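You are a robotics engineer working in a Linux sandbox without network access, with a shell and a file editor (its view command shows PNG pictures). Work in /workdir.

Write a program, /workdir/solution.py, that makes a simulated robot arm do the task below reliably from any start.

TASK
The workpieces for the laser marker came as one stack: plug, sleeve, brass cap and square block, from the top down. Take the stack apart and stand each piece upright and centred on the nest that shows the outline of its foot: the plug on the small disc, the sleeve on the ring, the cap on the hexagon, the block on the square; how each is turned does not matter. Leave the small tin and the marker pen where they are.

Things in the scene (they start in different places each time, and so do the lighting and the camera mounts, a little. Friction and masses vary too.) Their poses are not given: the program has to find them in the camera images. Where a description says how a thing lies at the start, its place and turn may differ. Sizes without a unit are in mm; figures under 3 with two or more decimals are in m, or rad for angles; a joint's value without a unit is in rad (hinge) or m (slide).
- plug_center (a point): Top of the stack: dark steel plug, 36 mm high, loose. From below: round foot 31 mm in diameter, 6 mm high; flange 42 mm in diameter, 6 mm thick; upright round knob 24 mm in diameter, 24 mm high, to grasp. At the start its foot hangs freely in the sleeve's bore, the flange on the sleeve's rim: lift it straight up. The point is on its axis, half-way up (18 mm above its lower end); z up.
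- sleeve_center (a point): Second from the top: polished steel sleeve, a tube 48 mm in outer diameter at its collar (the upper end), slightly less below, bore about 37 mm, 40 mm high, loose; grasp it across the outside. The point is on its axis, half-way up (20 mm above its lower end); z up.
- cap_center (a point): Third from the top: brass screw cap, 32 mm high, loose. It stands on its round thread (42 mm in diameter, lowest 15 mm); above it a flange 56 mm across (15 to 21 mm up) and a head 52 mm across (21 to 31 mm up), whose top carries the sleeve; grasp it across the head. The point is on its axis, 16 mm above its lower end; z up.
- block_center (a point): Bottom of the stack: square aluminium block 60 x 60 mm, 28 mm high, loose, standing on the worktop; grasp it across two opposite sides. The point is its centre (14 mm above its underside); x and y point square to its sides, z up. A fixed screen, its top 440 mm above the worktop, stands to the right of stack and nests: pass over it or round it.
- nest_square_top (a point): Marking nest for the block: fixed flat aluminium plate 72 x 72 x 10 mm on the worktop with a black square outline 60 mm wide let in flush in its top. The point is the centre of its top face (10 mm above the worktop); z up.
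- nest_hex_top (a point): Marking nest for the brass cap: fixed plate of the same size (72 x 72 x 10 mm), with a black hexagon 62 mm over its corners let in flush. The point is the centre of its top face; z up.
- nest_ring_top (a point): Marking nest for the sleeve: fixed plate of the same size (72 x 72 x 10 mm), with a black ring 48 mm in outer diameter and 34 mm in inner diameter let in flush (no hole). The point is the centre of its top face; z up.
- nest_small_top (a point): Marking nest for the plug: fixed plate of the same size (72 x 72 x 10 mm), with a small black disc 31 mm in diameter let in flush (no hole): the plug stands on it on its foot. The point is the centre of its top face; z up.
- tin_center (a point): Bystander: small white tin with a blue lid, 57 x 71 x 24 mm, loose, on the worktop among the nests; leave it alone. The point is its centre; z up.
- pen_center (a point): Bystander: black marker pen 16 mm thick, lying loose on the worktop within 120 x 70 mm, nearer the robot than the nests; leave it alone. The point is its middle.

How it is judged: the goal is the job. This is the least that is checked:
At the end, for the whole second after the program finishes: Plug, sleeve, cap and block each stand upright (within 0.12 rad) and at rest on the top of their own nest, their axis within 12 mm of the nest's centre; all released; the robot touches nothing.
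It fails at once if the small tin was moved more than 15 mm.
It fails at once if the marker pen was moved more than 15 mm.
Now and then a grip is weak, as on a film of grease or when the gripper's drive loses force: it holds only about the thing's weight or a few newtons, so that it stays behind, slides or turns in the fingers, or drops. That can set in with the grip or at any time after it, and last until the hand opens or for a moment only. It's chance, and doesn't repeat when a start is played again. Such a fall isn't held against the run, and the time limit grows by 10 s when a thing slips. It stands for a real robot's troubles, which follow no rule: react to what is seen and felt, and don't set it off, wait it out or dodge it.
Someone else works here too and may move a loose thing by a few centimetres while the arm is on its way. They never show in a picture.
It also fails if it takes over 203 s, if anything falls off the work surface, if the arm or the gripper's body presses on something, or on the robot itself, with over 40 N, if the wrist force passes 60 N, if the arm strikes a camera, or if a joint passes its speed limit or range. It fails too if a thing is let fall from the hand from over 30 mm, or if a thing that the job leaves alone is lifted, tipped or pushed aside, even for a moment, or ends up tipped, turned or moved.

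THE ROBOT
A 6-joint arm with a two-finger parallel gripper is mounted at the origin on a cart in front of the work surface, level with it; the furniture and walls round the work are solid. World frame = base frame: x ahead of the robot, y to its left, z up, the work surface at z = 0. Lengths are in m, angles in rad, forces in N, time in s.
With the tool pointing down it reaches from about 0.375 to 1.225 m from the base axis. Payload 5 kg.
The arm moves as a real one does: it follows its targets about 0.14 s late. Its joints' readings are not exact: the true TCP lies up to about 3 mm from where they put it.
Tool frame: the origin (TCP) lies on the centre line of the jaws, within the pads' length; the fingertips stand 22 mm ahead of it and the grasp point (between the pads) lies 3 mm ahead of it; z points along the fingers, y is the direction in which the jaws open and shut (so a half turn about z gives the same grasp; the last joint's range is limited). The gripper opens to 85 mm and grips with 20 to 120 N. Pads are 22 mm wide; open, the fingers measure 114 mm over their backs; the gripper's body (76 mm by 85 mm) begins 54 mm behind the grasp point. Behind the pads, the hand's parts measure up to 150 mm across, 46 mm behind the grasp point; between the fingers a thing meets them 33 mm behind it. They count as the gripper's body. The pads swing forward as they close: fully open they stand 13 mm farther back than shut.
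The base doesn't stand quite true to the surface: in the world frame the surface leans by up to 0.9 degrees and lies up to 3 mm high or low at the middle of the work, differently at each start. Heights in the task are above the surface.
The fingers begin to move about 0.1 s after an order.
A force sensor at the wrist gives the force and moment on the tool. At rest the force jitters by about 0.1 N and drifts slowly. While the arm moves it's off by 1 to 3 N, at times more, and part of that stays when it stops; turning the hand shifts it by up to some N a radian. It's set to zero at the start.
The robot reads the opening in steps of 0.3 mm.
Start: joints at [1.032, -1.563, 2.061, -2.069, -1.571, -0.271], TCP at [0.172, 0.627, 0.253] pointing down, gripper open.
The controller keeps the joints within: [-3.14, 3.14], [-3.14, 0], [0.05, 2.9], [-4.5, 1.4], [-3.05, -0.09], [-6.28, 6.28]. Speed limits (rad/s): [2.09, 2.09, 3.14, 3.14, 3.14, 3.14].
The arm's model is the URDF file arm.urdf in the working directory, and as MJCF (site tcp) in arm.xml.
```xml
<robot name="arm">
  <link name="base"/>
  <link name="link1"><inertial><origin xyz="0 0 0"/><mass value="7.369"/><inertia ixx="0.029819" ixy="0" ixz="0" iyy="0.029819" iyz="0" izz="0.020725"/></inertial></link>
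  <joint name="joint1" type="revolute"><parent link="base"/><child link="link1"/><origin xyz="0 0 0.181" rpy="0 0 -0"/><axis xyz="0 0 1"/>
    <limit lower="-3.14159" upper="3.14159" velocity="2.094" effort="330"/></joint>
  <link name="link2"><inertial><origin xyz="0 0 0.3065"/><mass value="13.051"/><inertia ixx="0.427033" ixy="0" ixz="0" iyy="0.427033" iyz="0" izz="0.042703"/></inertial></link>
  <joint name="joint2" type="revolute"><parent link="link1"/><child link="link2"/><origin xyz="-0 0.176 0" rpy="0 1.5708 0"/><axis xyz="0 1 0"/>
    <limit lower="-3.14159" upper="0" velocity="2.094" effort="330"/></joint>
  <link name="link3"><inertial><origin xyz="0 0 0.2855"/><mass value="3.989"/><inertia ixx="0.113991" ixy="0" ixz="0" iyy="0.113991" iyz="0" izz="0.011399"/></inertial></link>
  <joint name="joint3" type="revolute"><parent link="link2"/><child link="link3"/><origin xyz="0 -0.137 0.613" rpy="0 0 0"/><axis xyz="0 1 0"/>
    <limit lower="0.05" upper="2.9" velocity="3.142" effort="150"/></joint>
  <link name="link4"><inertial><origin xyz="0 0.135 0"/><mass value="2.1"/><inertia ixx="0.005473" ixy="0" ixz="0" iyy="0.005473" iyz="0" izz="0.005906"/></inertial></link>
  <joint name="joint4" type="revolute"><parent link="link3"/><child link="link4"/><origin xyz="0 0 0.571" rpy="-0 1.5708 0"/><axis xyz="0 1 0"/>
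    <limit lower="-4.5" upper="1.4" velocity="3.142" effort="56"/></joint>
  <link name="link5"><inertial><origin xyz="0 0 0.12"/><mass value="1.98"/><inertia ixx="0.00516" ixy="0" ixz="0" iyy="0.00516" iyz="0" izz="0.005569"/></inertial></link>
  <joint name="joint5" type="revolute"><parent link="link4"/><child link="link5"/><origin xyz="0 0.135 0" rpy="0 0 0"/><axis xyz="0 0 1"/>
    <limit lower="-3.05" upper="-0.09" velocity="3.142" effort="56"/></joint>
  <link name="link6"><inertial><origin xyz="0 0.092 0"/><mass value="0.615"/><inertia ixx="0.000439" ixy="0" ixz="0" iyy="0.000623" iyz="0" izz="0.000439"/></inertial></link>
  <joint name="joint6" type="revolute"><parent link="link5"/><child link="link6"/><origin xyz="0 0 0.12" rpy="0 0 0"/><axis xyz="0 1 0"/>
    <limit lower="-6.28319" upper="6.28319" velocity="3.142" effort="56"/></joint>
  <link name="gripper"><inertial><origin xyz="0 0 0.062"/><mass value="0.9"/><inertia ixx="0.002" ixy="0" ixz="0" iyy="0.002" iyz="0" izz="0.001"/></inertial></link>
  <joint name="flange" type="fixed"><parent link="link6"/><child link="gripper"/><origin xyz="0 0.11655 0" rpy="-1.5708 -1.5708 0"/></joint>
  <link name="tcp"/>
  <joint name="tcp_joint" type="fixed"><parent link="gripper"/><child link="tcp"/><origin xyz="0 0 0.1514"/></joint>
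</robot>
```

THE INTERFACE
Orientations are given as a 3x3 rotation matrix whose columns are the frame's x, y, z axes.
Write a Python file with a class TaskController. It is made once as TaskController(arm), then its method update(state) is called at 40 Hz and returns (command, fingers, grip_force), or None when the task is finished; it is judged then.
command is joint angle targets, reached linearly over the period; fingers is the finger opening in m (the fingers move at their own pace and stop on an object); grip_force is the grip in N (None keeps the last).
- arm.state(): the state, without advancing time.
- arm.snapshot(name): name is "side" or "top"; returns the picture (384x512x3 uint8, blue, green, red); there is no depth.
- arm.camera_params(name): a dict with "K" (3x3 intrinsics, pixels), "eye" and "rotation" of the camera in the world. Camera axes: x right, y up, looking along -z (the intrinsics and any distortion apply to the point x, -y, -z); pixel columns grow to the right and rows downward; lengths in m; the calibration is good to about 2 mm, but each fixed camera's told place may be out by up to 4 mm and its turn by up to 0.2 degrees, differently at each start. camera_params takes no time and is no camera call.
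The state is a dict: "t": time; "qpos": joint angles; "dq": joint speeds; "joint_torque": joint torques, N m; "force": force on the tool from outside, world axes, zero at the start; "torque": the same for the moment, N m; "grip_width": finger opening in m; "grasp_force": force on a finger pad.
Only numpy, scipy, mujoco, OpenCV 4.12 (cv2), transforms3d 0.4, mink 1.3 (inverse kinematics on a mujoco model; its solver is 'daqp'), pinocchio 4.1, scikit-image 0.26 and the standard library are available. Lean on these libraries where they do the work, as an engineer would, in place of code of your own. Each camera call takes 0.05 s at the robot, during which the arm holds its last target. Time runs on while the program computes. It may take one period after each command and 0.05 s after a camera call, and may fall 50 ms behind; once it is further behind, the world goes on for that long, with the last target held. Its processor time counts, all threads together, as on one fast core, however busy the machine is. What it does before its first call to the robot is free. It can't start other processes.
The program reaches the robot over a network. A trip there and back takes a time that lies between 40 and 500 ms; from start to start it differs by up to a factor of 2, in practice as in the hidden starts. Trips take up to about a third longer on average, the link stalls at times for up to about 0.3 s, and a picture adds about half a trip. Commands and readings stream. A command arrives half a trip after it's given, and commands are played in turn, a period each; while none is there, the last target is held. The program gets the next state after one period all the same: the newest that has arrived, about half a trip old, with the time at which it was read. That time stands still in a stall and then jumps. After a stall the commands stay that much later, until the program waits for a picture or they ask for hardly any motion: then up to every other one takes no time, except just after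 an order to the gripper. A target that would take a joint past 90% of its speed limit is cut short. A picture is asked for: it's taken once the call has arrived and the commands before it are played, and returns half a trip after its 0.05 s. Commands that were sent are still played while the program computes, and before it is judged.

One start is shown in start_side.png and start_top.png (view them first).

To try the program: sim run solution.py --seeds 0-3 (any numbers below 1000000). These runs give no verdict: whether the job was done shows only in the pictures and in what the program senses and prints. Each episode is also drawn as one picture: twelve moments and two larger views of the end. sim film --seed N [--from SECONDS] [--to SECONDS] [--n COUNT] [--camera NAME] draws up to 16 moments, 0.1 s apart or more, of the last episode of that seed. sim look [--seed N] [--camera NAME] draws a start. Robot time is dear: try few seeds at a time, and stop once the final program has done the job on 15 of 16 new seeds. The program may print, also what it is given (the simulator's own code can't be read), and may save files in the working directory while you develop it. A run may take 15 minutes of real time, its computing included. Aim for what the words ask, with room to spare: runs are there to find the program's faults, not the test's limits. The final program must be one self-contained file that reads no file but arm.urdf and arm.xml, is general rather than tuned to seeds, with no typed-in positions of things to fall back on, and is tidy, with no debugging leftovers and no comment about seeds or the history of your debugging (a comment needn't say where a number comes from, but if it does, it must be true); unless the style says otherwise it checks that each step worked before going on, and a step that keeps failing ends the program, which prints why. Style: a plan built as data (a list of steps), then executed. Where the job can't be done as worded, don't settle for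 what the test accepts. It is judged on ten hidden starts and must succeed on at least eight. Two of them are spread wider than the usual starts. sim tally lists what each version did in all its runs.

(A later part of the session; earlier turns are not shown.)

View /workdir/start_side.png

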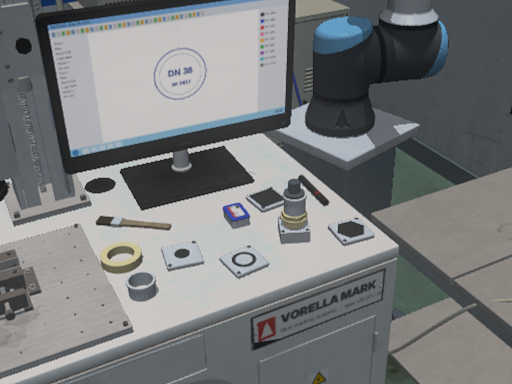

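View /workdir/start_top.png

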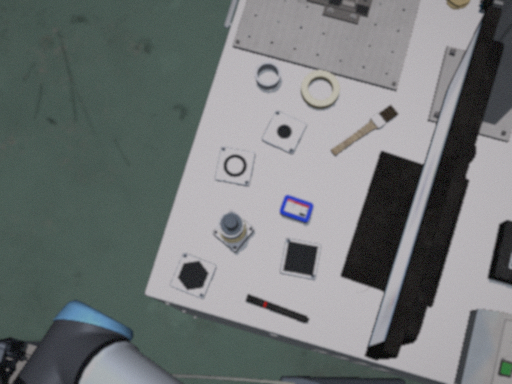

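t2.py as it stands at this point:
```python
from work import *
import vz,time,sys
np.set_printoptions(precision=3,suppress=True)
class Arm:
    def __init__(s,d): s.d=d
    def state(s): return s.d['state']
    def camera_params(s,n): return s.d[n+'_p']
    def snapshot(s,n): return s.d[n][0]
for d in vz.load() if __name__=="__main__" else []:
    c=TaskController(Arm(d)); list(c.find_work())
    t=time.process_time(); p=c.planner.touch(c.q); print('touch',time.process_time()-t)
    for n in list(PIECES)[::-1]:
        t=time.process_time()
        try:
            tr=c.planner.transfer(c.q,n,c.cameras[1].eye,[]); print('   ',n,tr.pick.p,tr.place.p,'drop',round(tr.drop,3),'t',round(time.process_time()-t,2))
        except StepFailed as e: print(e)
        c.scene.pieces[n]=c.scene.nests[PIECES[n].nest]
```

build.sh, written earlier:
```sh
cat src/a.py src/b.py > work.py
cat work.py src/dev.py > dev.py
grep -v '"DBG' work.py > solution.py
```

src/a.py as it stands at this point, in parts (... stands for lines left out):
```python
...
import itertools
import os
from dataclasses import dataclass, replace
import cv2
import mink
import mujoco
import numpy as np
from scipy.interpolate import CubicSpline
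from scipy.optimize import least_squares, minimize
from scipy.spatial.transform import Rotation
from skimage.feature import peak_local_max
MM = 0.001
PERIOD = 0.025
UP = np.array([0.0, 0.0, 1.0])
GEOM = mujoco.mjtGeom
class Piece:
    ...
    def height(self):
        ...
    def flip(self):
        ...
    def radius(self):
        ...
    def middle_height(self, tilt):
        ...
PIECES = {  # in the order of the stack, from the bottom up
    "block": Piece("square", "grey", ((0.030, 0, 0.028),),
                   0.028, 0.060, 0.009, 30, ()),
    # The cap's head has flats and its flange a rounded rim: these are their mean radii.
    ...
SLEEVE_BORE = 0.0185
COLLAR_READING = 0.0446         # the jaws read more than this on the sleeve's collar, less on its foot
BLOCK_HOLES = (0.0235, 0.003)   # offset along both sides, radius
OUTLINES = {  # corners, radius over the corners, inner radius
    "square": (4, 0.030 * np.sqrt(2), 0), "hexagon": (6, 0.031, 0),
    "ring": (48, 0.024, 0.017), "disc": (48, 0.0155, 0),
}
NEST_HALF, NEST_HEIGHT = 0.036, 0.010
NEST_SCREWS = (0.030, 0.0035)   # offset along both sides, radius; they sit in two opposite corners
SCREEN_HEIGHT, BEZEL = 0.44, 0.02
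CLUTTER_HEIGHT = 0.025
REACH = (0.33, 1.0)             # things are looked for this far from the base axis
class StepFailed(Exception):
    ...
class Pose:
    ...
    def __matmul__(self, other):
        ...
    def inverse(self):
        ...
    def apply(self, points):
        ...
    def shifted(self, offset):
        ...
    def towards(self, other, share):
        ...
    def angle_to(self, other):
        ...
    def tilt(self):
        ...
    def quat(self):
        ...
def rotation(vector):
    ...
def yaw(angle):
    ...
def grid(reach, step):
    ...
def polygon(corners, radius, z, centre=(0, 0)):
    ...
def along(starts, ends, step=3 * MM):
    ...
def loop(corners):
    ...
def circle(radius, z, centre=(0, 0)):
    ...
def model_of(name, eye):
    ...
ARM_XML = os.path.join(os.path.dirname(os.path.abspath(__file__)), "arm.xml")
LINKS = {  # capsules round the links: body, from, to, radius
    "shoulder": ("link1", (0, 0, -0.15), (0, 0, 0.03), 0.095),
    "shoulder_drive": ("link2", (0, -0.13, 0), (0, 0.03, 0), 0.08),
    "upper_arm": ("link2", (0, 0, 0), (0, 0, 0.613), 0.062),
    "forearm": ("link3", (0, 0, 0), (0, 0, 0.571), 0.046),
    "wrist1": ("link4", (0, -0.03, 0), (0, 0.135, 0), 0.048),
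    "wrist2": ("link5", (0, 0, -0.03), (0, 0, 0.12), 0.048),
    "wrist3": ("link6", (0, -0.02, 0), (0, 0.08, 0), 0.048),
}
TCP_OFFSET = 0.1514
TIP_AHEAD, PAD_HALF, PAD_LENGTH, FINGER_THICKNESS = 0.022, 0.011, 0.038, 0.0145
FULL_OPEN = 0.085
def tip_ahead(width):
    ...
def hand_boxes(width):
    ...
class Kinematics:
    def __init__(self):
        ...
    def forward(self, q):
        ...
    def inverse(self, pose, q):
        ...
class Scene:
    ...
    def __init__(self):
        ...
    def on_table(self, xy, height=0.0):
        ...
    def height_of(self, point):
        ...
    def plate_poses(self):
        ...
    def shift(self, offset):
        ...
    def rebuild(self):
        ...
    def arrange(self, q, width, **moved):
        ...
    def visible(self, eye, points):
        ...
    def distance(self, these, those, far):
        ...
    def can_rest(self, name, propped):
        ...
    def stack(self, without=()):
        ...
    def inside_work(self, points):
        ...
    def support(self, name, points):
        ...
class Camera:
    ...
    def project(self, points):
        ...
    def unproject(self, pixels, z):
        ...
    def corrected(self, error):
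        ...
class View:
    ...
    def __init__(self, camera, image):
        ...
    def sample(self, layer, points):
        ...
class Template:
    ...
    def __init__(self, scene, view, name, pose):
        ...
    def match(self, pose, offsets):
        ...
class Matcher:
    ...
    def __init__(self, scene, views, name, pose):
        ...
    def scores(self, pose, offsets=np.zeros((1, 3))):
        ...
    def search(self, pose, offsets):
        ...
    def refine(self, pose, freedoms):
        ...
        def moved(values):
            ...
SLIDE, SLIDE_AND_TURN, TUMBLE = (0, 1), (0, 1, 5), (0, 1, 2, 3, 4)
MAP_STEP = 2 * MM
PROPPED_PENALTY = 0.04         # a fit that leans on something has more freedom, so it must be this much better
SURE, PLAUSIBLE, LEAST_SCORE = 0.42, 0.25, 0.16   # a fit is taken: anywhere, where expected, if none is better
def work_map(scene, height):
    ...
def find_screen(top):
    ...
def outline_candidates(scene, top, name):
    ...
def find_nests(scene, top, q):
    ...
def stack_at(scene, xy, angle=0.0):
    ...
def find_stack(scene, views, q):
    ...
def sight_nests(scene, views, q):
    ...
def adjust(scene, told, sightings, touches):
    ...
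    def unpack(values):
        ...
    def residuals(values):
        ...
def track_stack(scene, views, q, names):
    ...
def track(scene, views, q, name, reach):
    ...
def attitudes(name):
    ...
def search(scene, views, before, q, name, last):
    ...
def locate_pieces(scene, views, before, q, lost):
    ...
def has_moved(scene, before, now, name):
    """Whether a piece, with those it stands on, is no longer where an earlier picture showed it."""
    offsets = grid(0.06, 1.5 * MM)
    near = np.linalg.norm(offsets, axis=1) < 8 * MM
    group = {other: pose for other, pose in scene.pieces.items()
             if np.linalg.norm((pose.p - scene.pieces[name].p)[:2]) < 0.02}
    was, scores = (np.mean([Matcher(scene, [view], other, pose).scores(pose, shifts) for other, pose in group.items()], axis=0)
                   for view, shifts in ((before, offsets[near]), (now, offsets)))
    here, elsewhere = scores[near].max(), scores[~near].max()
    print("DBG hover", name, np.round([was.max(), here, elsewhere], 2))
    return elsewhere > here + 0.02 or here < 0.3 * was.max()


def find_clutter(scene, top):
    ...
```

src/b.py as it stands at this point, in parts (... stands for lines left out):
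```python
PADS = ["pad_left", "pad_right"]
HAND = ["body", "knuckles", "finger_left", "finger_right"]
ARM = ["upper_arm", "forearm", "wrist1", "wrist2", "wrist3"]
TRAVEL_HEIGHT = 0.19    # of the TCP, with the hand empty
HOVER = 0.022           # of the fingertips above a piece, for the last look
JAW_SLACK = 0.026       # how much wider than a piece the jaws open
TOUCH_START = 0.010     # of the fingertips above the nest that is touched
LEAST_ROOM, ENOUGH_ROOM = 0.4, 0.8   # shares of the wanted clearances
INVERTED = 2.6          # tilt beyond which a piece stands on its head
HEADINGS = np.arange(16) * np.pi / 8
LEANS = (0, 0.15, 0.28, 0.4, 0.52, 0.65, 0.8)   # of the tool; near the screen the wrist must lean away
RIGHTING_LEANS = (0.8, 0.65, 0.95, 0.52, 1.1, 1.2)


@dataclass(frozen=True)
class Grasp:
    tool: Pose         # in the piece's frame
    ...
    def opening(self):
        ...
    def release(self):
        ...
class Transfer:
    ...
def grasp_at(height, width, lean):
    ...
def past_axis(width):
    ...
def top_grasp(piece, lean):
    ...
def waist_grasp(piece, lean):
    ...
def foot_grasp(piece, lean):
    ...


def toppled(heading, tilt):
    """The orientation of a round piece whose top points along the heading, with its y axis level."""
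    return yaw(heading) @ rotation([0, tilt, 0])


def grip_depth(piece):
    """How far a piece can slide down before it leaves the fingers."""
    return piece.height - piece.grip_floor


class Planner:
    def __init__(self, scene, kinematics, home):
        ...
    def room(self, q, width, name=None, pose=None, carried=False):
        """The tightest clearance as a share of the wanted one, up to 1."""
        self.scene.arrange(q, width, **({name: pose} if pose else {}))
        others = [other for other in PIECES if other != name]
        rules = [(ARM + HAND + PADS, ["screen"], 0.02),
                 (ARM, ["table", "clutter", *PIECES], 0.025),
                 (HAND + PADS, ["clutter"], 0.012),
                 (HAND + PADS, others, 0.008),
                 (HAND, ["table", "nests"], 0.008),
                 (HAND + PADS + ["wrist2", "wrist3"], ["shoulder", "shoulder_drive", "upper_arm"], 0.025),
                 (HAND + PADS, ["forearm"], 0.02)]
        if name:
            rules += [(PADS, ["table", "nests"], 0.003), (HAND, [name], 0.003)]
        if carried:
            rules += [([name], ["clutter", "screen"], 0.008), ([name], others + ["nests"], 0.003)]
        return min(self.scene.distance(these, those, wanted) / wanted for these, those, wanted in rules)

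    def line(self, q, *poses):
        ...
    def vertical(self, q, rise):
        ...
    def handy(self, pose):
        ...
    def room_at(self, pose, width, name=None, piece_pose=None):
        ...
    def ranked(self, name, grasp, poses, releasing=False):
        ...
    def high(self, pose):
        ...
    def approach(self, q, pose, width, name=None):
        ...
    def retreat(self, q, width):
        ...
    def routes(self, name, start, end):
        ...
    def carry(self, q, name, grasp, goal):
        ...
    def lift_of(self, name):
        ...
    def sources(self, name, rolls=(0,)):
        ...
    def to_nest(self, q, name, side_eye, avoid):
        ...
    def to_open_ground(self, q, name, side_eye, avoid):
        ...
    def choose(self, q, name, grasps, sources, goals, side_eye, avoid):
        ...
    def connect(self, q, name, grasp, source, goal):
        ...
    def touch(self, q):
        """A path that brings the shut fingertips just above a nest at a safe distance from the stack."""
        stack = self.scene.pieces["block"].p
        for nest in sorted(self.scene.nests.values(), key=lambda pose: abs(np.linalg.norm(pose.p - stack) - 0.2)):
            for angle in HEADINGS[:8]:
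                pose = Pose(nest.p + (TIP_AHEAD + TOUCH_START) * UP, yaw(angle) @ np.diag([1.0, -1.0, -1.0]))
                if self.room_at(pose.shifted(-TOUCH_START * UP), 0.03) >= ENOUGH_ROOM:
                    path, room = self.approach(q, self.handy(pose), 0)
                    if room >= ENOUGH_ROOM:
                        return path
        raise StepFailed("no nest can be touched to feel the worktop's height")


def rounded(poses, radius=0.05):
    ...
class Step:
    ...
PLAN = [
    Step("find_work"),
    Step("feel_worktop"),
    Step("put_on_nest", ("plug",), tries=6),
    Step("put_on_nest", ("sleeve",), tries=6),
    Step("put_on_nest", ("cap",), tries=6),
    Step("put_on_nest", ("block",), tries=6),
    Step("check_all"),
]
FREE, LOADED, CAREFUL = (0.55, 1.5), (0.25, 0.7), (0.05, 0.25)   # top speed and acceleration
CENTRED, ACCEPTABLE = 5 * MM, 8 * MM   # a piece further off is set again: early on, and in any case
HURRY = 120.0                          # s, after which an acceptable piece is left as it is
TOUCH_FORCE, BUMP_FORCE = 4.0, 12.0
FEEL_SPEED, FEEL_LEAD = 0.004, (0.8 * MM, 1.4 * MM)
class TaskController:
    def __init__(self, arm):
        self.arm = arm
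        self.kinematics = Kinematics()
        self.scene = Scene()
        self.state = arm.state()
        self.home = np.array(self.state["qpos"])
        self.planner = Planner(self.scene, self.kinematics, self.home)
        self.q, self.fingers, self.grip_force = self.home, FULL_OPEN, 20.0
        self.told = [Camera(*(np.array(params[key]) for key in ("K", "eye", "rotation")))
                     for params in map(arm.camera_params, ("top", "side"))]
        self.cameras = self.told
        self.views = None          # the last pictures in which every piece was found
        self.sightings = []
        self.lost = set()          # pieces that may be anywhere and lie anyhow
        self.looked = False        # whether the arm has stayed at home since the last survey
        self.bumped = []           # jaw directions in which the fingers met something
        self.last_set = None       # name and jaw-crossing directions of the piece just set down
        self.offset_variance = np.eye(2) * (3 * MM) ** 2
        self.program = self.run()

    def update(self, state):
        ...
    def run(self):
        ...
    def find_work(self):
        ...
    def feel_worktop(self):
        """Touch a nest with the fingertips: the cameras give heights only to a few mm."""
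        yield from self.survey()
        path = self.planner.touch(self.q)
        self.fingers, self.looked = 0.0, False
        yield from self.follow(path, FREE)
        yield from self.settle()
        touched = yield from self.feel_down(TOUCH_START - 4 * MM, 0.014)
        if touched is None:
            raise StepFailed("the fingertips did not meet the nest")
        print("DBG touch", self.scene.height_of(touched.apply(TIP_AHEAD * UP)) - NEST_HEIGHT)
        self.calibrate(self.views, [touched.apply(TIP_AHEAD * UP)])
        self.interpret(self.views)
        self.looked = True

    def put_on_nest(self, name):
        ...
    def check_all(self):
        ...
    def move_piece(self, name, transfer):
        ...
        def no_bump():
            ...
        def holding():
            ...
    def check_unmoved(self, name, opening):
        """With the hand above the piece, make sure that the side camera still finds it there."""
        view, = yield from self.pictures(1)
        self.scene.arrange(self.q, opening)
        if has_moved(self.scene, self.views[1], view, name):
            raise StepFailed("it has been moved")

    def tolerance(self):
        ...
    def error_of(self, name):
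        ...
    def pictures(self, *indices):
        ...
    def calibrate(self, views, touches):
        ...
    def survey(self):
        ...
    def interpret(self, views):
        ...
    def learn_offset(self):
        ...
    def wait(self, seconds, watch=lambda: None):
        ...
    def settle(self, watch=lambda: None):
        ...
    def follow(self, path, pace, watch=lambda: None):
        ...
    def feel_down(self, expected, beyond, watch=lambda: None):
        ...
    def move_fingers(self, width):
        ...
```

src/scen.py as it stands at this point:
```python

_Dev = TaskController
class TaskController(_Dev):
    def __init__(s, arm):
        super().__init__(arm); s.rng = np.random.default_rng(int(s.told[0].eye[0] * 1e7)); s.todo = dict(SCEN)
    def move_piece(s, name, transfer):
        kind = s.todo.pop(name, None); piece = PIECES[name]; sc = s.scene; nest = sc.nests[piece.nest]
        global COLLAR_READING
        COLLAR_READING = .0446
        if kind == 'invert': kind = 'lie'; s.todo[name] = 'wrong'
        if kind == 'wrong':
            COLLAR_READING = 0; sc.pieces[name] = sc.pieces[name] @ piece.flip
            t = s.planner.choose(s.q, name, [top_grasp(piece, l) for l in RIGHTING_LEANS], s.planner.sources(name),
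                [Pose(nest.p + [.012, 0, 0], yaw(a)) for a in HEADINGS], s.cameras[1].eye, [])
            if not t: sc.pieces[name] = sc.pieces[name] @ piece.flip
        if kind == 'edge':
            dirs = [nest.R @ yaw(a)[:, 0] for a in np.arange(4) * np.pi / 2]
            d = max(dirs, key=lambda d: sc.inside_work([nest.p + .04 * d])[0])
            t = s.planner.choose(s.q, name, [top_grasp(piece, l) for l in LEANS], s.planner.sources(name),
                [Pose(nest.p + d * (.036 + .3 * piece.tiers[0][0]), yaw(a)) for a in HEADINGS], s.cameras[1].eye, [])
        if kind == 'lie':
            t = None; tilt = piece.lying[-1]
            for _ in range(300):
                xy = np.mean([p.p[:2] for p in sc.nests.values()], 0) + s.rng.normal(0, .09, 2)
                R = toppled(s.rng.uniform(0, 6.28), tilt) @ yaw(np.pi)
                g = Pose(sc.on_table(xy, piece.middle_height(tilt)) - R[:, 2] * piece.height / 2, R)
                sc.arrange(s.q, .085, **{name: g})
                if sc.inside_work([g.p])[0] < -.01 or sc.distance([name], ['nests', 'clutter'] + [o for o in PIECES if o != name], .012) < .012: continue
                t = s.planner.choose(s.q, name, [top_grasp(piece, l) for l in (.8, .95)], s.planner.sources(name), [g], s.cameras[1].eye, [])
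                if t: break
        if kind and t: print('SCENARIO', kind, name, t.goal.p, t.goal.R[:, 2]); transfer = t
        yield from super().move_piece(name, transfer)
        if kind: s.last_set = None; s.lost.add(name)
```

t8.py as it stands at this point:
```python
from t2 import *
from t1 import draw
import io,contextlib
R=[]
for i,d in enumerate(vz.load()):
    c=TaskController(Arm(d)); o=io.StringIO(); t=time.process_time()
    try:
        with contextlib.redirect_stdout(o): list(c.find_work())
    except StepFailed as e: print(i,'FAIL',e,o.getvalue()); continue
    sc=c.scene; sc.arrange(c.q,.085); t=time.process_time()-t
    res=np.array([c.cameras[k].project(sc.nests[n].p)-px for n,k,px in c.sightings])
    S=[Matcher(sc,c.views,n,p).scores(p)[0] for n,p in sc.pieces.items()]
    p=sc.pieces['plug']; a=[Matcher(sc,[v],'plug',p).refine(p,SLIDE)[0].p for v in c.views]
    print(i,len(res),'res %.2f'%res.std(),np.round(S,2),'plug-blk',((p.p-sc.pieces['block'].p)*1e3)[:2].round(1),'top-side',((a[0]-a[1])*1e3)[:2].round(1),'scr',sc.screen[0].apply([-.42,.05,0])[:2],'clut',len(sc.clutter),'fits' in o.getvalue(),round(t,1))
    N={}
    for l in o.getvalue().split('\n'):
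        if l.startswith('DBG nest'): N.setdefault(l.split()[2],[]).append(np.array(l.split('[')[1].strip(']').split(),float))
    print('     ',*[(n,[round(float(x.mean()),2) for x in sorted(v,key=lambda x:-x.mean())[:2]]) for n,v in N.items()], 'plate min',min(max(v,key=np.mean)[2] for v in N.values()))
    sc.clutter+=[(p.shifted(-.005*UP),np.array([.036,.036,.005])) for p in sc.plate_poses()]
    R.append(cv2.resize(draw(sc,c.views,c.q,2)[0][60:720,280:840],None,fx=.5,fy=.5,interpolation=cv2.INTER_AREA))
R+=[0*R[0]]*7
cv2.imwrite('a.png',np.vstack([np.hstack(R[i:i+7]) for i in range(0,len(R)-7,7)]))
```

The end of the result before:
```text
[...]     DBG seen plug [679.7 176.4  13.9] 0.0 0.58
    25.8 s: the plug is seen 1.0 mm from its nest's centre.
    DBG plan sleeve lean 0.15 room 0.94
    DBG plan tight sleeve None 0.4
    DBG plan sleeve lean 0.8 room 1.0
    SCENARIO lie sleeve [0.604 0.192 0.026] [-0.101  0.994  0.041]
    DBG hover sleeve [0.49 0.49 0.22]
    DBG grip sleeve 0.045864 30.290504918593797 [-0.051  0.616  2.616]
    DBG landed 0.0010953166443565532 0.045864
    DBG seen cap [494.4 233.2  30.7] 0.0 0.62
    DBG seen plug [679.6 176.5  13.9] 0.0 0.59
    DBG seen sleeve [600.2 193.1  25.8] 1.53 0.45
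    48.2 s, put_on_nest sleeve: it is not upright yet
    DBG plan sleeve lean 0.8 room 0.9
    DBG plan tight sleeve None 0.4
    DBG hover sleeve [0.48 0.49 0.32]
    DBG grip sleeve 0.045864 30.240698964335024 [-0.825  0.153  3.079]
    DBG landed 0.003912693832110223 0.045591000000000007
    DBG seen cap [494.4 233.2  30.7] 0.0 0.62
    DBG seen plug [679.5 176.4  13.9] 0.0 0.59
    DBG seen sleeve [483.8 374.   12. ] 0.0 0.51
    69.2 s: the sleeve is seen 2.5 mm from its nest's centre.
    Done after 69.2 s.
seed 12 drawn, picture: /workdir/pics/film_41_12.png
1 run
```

```bash
cd /workdir; python - <<'E'
s=open('src/a.py').read()
s=s.replace("elsewhere > here + 0.02","elsewhere > here + 0.04")
open('src/a.py','w').write(s)
s=open('src/b.py').read()
s=s.replace('''        if has_moved(self.scene, self.views[1], view, name):
''','''        place = self.scene.pieces[name].p
        confirmed = self.doubted is not None and np.linalg.norm(place - self.doubted) < 3 * MM
        if has_moved(self.scene, self.views[1], view, name) and not confirmed:
            self.doubted = place
''').replace('raise StepFailed("it has been moved")','raise StepFailed("it seems to have been moved")')
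s=s.replace("        self.last_set = None       #","        self.doubted = None        # where a piece seemed not to be; if both cameras then find it there, it is\n        self.last_set = None       #")
open('src/b.py','w').write(s)
s=open('src/scen.py').read()
s=s.replace("R = toppled(s.rng.uniform(0, 6.28), tilt)","R = toppled(s.rng.choice([0, np.pi]) - .3 if name in s.todo else s.rng.uniform(0, 6.28), tilt)")
s=s.replace("                if t: break","                if t and name in s.todo and s.planner.room_at(g @ piece.flip @ Pose(np.zeros(3), yaw(0)) @ top_grasp(piece, .8).tool, .073, name, g) < .8: t = None\n                if t: break")
open('src/scen.py','w').write(s)
s=open('t8.py').read()
a=s.index("    N={}"); b=s.index("    sc.clutter+=")
open('t8.py','w').write(s[:a]+s[b:])
E
sh build.sh
cat > t11.py <<'E'
from t2 import *
import io,contextlib
k=int(sys.argv[1])
for i,d in enumerate(vz.load()):
    if i%3!=k: continue
    c=TaskController(Arm(d))
    with contextlib.redirect_stdout(io.StringIO()): list(c.find_work())
    sc=c.scene; P=dict(sc.pieces); p0,h=sc.screen
    for push in (0,.035):
        sc.pieces=dict(P); sc.screen=(p0.shifted(p0.R[:,1]*push),h); sc.rebuild(); out=[]
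        try: c.planner.touch(c.q)
        except StepFailed: out.append('NOTOUCH')
        for n in list(PIECES)[::-1]:
            o=io.StringIO(); t=time.process_time()
            with contextlib.redirect_stdout(o): tr=c.planner.to_nest(c.q,n,c.cameras[1].eye,[])
            w=o.getvalue().split()
            out.append('%-18s'%('FAIL' if tr is None else '%s%.2f/%.2f d%.0f t%.0f'%('!' if 'tight' in w else '',np.pi-tr.grasp.tool.tilt,float(w[-1]),tr.drop*1e3,time.process_time()-t)))
            sc.pieces[n]=tr.goal if tr else sc.nests[PIECES[n].nest]
        print(push,'%2d'%i,*out)
E
export OMP_NUM_THREADS=1; for k in 0 1 2; do python t11.py $k > o$k & done; python t8.py | grep -c False; wait; sort -n o0 o1 o2
```

```text
33
0  0 0.00/1.00 d71 t0   0.28/1.00 d24 t1   0.65/1.00 d13 t1   0.40/1.00 d24 t1  
0  1 0.65/1.00 d24 t1   0.28/1.00 d24 t1   0.00/0.85 d13 t0   0.15/1.00 d84 t0  
0  2 0.00/1.00 d24 t0   0.28/1.00 d26 t0   0.28/1.00 d14 t0   0.00/1.00 d24 t0  
0  3 0.28/0.87 d24 t0   0.40/1.00 d24 t0   0.40/0.95 d23 t0   0.40/0.91 d24 t0  
0  4 0.15/1.00 d24 t1   0.00/0.93 d37 t0   0.15/1.00 d14 t0   0.52/1.00 d24 t0  
0  5 0.15/1.00 d43 t0   0.00/1.00 d24 t0   0.52/1.00 d14 t1   0.40/1.00 d84 t0  
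0  6 0.28/1.00 d55 t0   0.28/0.88 d24 t0   0.15/1.00 d21 t0   0.65/1.00 d24 t0  
0  7 0.52/1.00 d24 t0   0.15/1.00 d24 t1   0.00/1.00 d13 t0   0.28/1.00 d24 t0  
0  8 0.28/1.00 d24 t0   0.28/1.00 d37 t0   0.28/1.00 d16 t0   0.65/1.00 d24 t0  
0  9 0.15/1.00 d24 t0   0.15/0.98 d35 t0   0.65/1.00 d16 t1   0.28/1.00 d24 t0  
0 10 0.52/1.00 d24 t0   0.15/1.00 d25 t0   0.65/1.00 d13 t1   0.15/1.00 d49 t0  
0 11 0.15/0.82 d24 t0   0.52/1.00 d28 t1   0.52/1.00 d14 t0   0.28/1.00 d24 t0  
0 12 0.28/1.00 d36 t0   0.28/1.00 d24 t0   0.65/1.00 d14 t1   0.40/1.00 d24 t0  
0 13 0.15/0.95 d44 t0   0.15/1.00 d24 t1   0.15/1.00 d15 t0   0.65/1.00 d24 t0  
0 14 0.65/1.00 d24 t0   0.00/1.00 d49 t0   0.15/1.00 d18 t0   0.40/1.00 d24 t0  
0 15 0.00/1.00 d49 t0   0.15/0.91 d39 t0   0.65/1.00 d55 t0   0.52/1.00 d49 t0  
0 16 NOTOUCH 0.15/1.00 d39 t0   0.15/1.00 d24 t0   0.52/0.84 d14 t0   0.15/1.00 d24 t0  
0 17 0.52/1.00 d47 t0   0.52/1.00 d24 t0   0.52/1.00 d13 t0   !0.52/0.75 d24 t0 
0 18 0.15/0.93 d33 t0   0.15/1.00 d49 t0   0.15/1.00 d21 t0   0.65/1.00 d24 t0  
0 19 0.40/1.00 d24 t0   0.28/1.00 d36 t0   0.28/1.00 d13 t0   0.28/0.99 d84 t0  
0 20 0.15/0.95 d24 t0   0.28/1.00 d29 t0   0.28/1.00 d14 t0   0.28/0.97 d24 t0  
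0 21 0.15/1.00 d60 t0   0.15/1.00 d24 t0   0.52/0.86 d13 t0   0.15/0.81 d49 t0  
0 22 0.28/0.96 d24 t0   0.65/1.00 d24 t0   0.00/1.00 d14 t0   0.28/1.00 d24 t0  
0 23 0.00/1.00 d24 t0   0.00/0.92 d38 t0   0.28/1.00 d14 t1   0.40/0.95 d49 t0  
0 24 0.00/1.00 d29 t0   0.28/1.00 d42 t0   0.28/1.00 d13 t0   0.00/1.00 d24 t0  
0 25 0.28/1.00 d24 t0   0.28/1.00 d24 t0   0.28/1.00 d14 t0   0.52/1.00 d24 t0  
0 26 0.28/1.00 d60 t0   0.15/1.00 d42 t0   0.15/0.96 d16 t0   0.28/1.00 d24 t0  
0 27 0.52/1.00 d24 t0   0.00/0.83 d24 t0   0.00/1.00 d17 t0   0.28/1.00 d24 t1  
0 28 0.00/1.00 d24 t0   0.28/1.00 d34 t0   0.00/1.00 d14 t0   0.65/1.00 d84 t1  
0 29 0.40/1.00 d24 t0   0.52/1.00 d24 t0   0.52/1.00 d14 t0   0.65/1.00 d24 t0  
0 30 0.65/1.00 d24 t1   0.65/1.00 d25 t1   0.65/1.00 d13 t0   !0.65/0.52 d24 t0 
0 31 0.28/1.00 d57 t0   0.15/0.99 d24 t0   0.52/0.99 d23 t0   0.28/1.00 d24 t0  
0 32 0.15/1.00 d24 t0   0.15/0.89 d24 t0   0.28/1.00 d14 t0   0.28/1.00 d24 t0  
0.035  0 0.00/1.00 d71 t0   0.40/1.00 d24 t0   0.80/1.00 d13 t0   0.52/1.00 d24 t1  
0.035  1 0.80/1.00 d24 t0   0.40/1.00 d24 t0   0.28/1.00 d13 t0   0.28/1.00 d84 t0  
0.035  2 NOTOUCH 0.15/1.00 d24 t1   0.52/1.00 d26 t1   0.52/1.00 d14 t1   0.15/0.98 d24 t0  
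0.035  3 0.52/1.00 d24 t0   0.52/1.00 d24 t0   0.65/1.00 d23 t1   0.65/1.00 d24 t0  
0.035  4 0.28/1.00 d24 t0   0.15/0.91 d37 t0   0.28/1.00 d14 t0   0.65/1.00 d24 t0  
0.035  5 NOTOUCH 0.28/1.00 d43 t0   0.15/1.00 d24 t0   0.65/1.00 d14 t0   0.65/1.00 d84 t1  
0.035  6 0.40/1.00 d55 t0   0.52/1.00 d24 t0   0.28/1.00 d21 t0   FAIL              
0.035  7 0.80/1.00 d24 t1   0.28/1.00 d24 t0   0.15/1.00 d13 t0   0.40/1.00 d24 t0  
0.035  8 NOTOUCH 0.40/1.00 d24 t0   0.40/1.00 d37 t0   0.40/0.80 d16 t0   !0.80/0.76 d24 t0 
0.035  9 0.28/1.00 d24 t0   0.28/0.85 d35 t0   0.80/0.99 d16 t0   0.40/1.00 d24 t0  
0.035 10 0.80/1.00 d24 t1   0.15/0.89 d25 t0   0.80/1.00 d14 t0   0.40/1.00 d49 t0  
0.035 11 0.40/1.00 d24 t0   0.65/1.00 d28 t0   0.80/1.00 d14 t0   0.52/1.00 d24 t0  
0.035 12 0.40/1.00 d36 t0   0.52/1.00 d24 t0   0.80/1.00 d14 t0   0.65/1.00 d24 t0  
0.035 13 0.40/1.00 d44 t0   0.15/0.82 d24 t0   0.28/1.00 d15 t0   FAIL              
0.035 14 0.80/1.00 d24 t0   0.00/1.00 d24 t0   0.40/1.00 d18 t0   0.52/0.98 d24 t0  
0.035 15 NOTOUCH 0.15/1.00 d49 t0   0.40/1.00 d39 t1   0.80/1.00 d55 t0   0.80/1.00 d49 t1  
0.035 16 NOTOUCH 0.28/0.80 d39 t0   0.28/1.00 d24 t0   0.80/1.00 d14 t0   0.28/1.00 d24 t0  
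0.035 17 0.65/1.00 d47 t0   0.65/1.00 d24 t0   0.80/1.00 d13 t0   FAIL              
0.035 18 NOTOUCH 0.40/1.00 d33 t0   0.28/1.00 d49 t0   0.28/1.00 d21 t0   0.80/0.94 d24 t0  
0.035 19 0.52/1.00 d24 t0   0.40/1.00 d36 t0   0.40/0.96 d13 t0   0.52/1.00 d84 t0  
0.035 20 0.28/0.91 d24 t0   0.40/1.00 d29 t0   0.40/1.00 d14 t0   0.52/1.00 d24 t0  
0.035 21 0.28/1.00 d60 t0   0.28/1.00 d24 t0   0.80/1.00 d13 t0   0.40/1.00 d49 t0  
0.035 22 NOTOUCH 0.52/1.00 d24 t1   !0.80/0.77 d24 t1  0.15/1.00 d14 t0   0.40/0.94 d24 t0  
0.035 23 0.15/1.00 d24 t0   0.15/0.87 d38 t0   0.40/1.00 d56 t0   0.65/1.00 d49 t1  
0.035 24 0.15/1.00 d29 t0   0.40/1.00 d42 t0   0.52/1.00 d13 t0   0.00/1.00 d24 t0  
0.035 25 0.40/1.00 d24 t0   0.40/1.00 d24 t0   0.52/1.00 d14 t0   0.65/1.00 d24 t0  
0.035 26 0.40/1.00 d60 t0   0.28/1.00 d42 t0   0.40/1.00 d16 t0   0.40/1.00 d24 t0  
0.035 27 0.80/1.00 d24 t1   0.28/1.00 d24 t0   0.15/1.00 d17 t0   0.40/1.00 d24 t0  
0.035 28 0.00/0.83 d49 t0   0.52/1.00 d34 t0   0.15/1.00 d14 t0   0.80/1.00 d84 t0  
0.035 29 0.65/1.00 d24 t0   0.65/1.00 d24 t0   0.65/1.00 d14 t0   0.80/1.00 d24 t0  
0.035 30 0.80/1.00 d24 t1   0.80/1.00 d25 t0   0.80/0.83 d13 t0   !0.80/0.48 d84 t0 
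0.035 31 0.52/1.00 d57 t1   0.40/1.00 d24 t0   0.80/1.00 d23 t1   0.40/0.94 d24 t0  
0.035 32 0.28/0.89 d24 t0   0.40/1.00 d24 t0   0.40/1.00 d14 t0   0.40/1.00 d24 t0
```

```bash
cd /workdir; python - <<'E'
s=open('src/b.py').read()
s=s.replace('(HAND, [name], 0.003)]','(["body", "knuckles"], [name], 0.003)]')
s=s.replace("LEANS = (0, 0.15, 0.28, 0.4, 0.52, 0.65, 0.8)   #","LEANS = (0, 0.15, 0.28, 0.4, 0.52, 0.65, 0.8, 0.95, 1.1)   #")
a=s.index("        for nest in sorted(self.scene.nests"); b=s.index('        raise StepFailed("no nest can be')
s=s[:a]+'''        nests = sorted(self.scene.nests.values(), key=lambda pose: abs(np.linalg.norm(pose.p - stack) - 0.2))
        for lean, nest, angle in itertools.product(LEANS[:5], nests, HEADINGS):
            pose = Pose(nest.p, yaw(angle) @ rotation([0, lean, 0]) @ np.diag([1.0, -1.0, -1.0]))
            pose = pose.shifted(nest.p - lowest_tip(pose))
            if self.room_at(pose, 0.03) >= ENOUGH_ROOM:
                path, room = self.approach(q, self.handy(pose.shifted(TOUCH_START * UP)), 0)
                if room >= ENOUGH_ROOM:
                    return path
'''+s[b:]
s=s.replace('''def grip_depth(''','''def lowest_tip(tool):
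    """The lower corner of the shut fingertips."""
    return min(tool.apply([[x, 0, TIP_AHEAD] for x in (-PAD_HALF, PAD_HALF)]), key=lambda point: point[2])


def grip_depth(''')
s=s.replace("touched.apply(TIP_AHEAD * UP)","lowest_tip(touched)")
open('src/b.py','w').write(s)
E
sh build.sh; export OMP_NUM_THREADS=1; for k in 0 1 2; do python t11.py $k > o$k & done; wait; sort -n o0 o1 o2 | grep 'NOT\|FAIL\|!\|0.95/\|1.10/'
mk(){ (cat dev.py; echo "SCEN=$2"; echo "$3"; cat src/scen.py) > $1; };  mk scenB.py "{'sleeve':'invert'}" "del PLAN[4:]"; sim run scenB.py --seeds 29 | grep -v 'offset\|lifted\|fits'
```

```text
0 17 0.52/1.00 d47 t0   0.52/1.00 d24 t0   0.52/1.00 d13 t0   !0.52/0.75 d24 t0 
0 30 0.65/1.00 d24 t1   0.65/1.00 d25 t1   0.65/1.00 d13 t0   !0.65/0.52 d24 t0 
0.035  6 0.40/1.00 d55 t0   0.52/1.00 d24 t0   0.28/1.00 d21 t0   FAIL              
0.035  8 0.40/1.00 d24 t0   0.40/1.00 d37 t0   0.40/0.80 d16 t0   0.95/0.89 d24 t0  
0.035 13 0.40/1.00 d44 t1   0.15/0.82 d24 t0   0.28/1.00 d15 t0   !0.95/0.48 d24 t1 
0.035 17 0.65/1.00 d47 t0   0.65/1.00 d24 t0   0.80/1.00 d13 t1   FAIL              
0.035 22 0.52/1.00 d24 t1   0.95/1.00 d24 t1   0.15/1.00 d14 t0   0.40/0.94 d24 t0  
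0.035 30 0.80/1.00 d24 t1   0.80/1.00 d25 t0   0.80/0.83 d13 t0   !0.80/0.48 d84 t0 
seed 29: ran (49.78 s, 4.71 s of it while the program computed)
  peaks (forces smoothed over 0.04 s; joint_speed as a share of its limit): {'wrist_N': 31.76, 'joint_speed': 0.62}
  printed:
    log data/r_1799222077234455599.pkl
    DBG seen plug [643.5 314.2  91. ] 0.0 0.49
    DBG touch 0.0027503499689908815
    DBG seen plug [643.7 314.9  93.5] 0.0 0.48
    DBG plan plug lean 0.0 room 1.0
    DBG hover plug [0.48 0.4  0.15]
    DBG grip plug 0.022659000000000002 29.62486981647089 [-0.079 -0.159  1.04 ]
    DBG landed -0.00011849492092848996 0.022659000000000002
    DBG seen sleeve [644.5 313.8  59.5] 0.0 0.58
    DBG seen plug [412.3 354.1  10. ] 0.0 0.52
    27.2 s: the plug is seen 2.1 mm from its nest's centre.
    DBG plan sleeve lean 0.15 room 0.92
    DBG plan tight sleeve None 0.4
    DBG plan tight sleeve None 0.4
    DBG plan tight sleeve None 0.4
    DBG plan tight sleeve None 0.4
    DBG plan tight sleeve None 0.4
    DBG plan tight sleeve None 0.4
    DBG hover sleeve [0.48 0.36 0.09]
    DBG grip sleeve 0.046137000000000004 30.22845114581287 [-0.313 -0.106  3.179]
    DBG landed 0.0006227413858882619 0.046137000000000004
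    DBG seen cap [643.9 313.4  28.5] 0.0 0.66
    DBG seen plug [412.2 353.8  10.1] 0.0 0.51
    DBG seen sleeve [625.9 198.9  11.7] 0.0 0.53
    46.6 s: the sleeve is seen 0.3 mm from its nest's centre.
    Done after 46.6 s.
seed 29 drawn, picture: /workdir/pics/film_42_29.png
1 run
```

```bash
cd /workdir; cat > t12.py <<'E'
from t2 import *
import io,contextlib
D=vz.load()
for i,push in ((30,0),(17,0),(6,.035),(17,.035)):
    c=TaskController(Arm(D[i]))
    with contextlib.redirect_stdout(io.StringIO()): list(c.find_work())
    sc=c.scene; p0,h=sc.screen; sc.screen=(p0.shifted(p0.R[:,1]*push),h)
    for n in ('plug','sleeve','cap'): sc.pieces[n]=sc.nests[PIECES[n].nest]
    sc.rebuild(); log=[]; od=sc.distance
    def dist(a,b,far):
        r=od(a,b,far); log.append((round(r/far,2),a[0],b[0])); return r
    sc.distance=dist; print(i,push,sc.pieces['block'].p,sc.nests['square'].p)
    for lean in LEANS[4:]:
        g=top_grasp(PIECES['block'],lean); out=[]
        for poses,w in ((c.planner.sources('block'),g.opening),([Pose(sc.nests['square'].p,yaw(a)) for a in HEADINGS],g.release)):
            r=[]
            for p in poses:
                log.clear(); c.planner.room_at(p@g.tool,w,'block',p)
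                if log: r.append(min(log))
            out.append(sorted(r)[::-1][:2])
        print('  ',lean,*out)
E
python t12.py
```

```text
30 0 [ 0.559  0.087 -0.001] [0.478 0.251 0.008]
   0.52 [(-0.04, 'upper_arm', 'screen'), (-3.88, 'upper_arm', 'screen')] [(1.0, 'body', 'block'), (1.0, 'body', 'block')]
   0.65 [(0.52, 'body', 'clutter'), (-4.48, 'upper_arm', 'screen')] [(1.0, 'body', 'block'), (1.0, 'body', 'block')]
   0.8 [(0.52, 'body', 'clutter'), (-4.49, 'upper_arm', 'screen')] [(1.0, 'body', 'block'), (1.0, 'body', 'block')]
   0.95 [(0.26, 'body', 'cap'), (-4.44, 'upper_arm', 'screen')] [(1.0, 'body', 'block'), (1.0, 'body', 'block')]
   1.1 [(-1.72, 'body', 'cap'), (-4.38, 'upper_arm', 'screen')] [(1.0, 'body', 'block'), (1.0, 'body', 'block')]
17 0 [0.4   0.177 0.001] [0.526 0.358 0.013]
   0.52 [(0.75, 'body', 'clutter'), (-2.01, 'upper_arm', 'screen')] [(1.0, 'body', 'block'), (1.0, 'body', 'block')]
   0.65 [(0.72, 'body', 'clutter'), (-2.39, 'upper_arm', 'screen')] [(1.0, 'body', 'block'), (1.0, 'body', 'block')]
   0.8 [(0.0, 'body', 'clutter'), (-1.95, 'upper_arm', 'screen')] [(1.0, 'body', 'block'), (1.0, 'body', 'block')]
   0.95 [(0.36, 'body', 'clutter'), (-1.54, 'upper_arm', 'screen')] [(1.0, 'body', 'block'), (1.0, 'body', 'block')]
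   1.1 [(-0.17, 'body', 'clutter'), (-1.51, 'body', 'cap')] [(1.0, 'body', 'block'), (1.0, 'body', 'block')]
6 0.035 [ 0.476  0.29  -0.001] [0.445 0.144 0.01 ]
   0.52 [(0.51, 'upper_arm', 'screen'), (0.44, 'body', 'cap')] [(-1.15, 'upper_arm', 'screen'), (-1.35, 'upper_arm', 'screen')]
   0.65 [(0.82, 'upper_arm', 'screen'), (-0.08, 'body', 'cap')] [(0.04, 'upper_arm', 'screen'), (-0.23, 'upper_arm', 'screen')]
   0.8 [(0.01, 'body', 'cap'), (-0.15, 'body', 'cap')] [(1.0, 'body', 'block'), (0.94, 'upper_arm', 'screen')]
   0.95 [(-0.12, 'upper_arm', 'screen'), (-0.29, 'body', 'cap')] [(1.0, 'body', 'block'), (1.0, 'body', 'block')]
   1.1 [(-0.38, 'body', 'cap'), (-1.61, 'body', 'cap')] [(1.0, 'body', 'block'), (1.0, 'body', 'block')]
17 0.035 [0.4   0.177 0.001] [0.526 0.358 0.013]
   0.52 [(-0.86, 'upper_arm', 'screen'), (-3.55, 'upper_arm', 'screen')] [(1.0, 'body', 'block'), (1.0, 'body', 'block')]
   0.65 [(0.34, 'upper_arm', 'screen'), (-4.14, 'upper_arm', 'screen')] [(1.0, 'body', 'block'), (1.0, 'body', 'block')]
   0.8 [(0.0, 'body', 'clutter'), (-3.7, 'upper_arm', 'screen')] [(1.0, 'body', 'block'), (1.0, 'body', 'block')]
   0.95 [(0.36, 'body', 'clutter'), (-3.29, 'upper_arm', 'screen')] [(1.0, 'body', 'block'), (1.0, 'body', 'block')]
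   1.1 [(-0.17, 'body', 'clutter'), (-2.9, 'upper_arm', 'screen')] [(1.0, 'body', 'block'), (1.0, 'body', 'block')]
```

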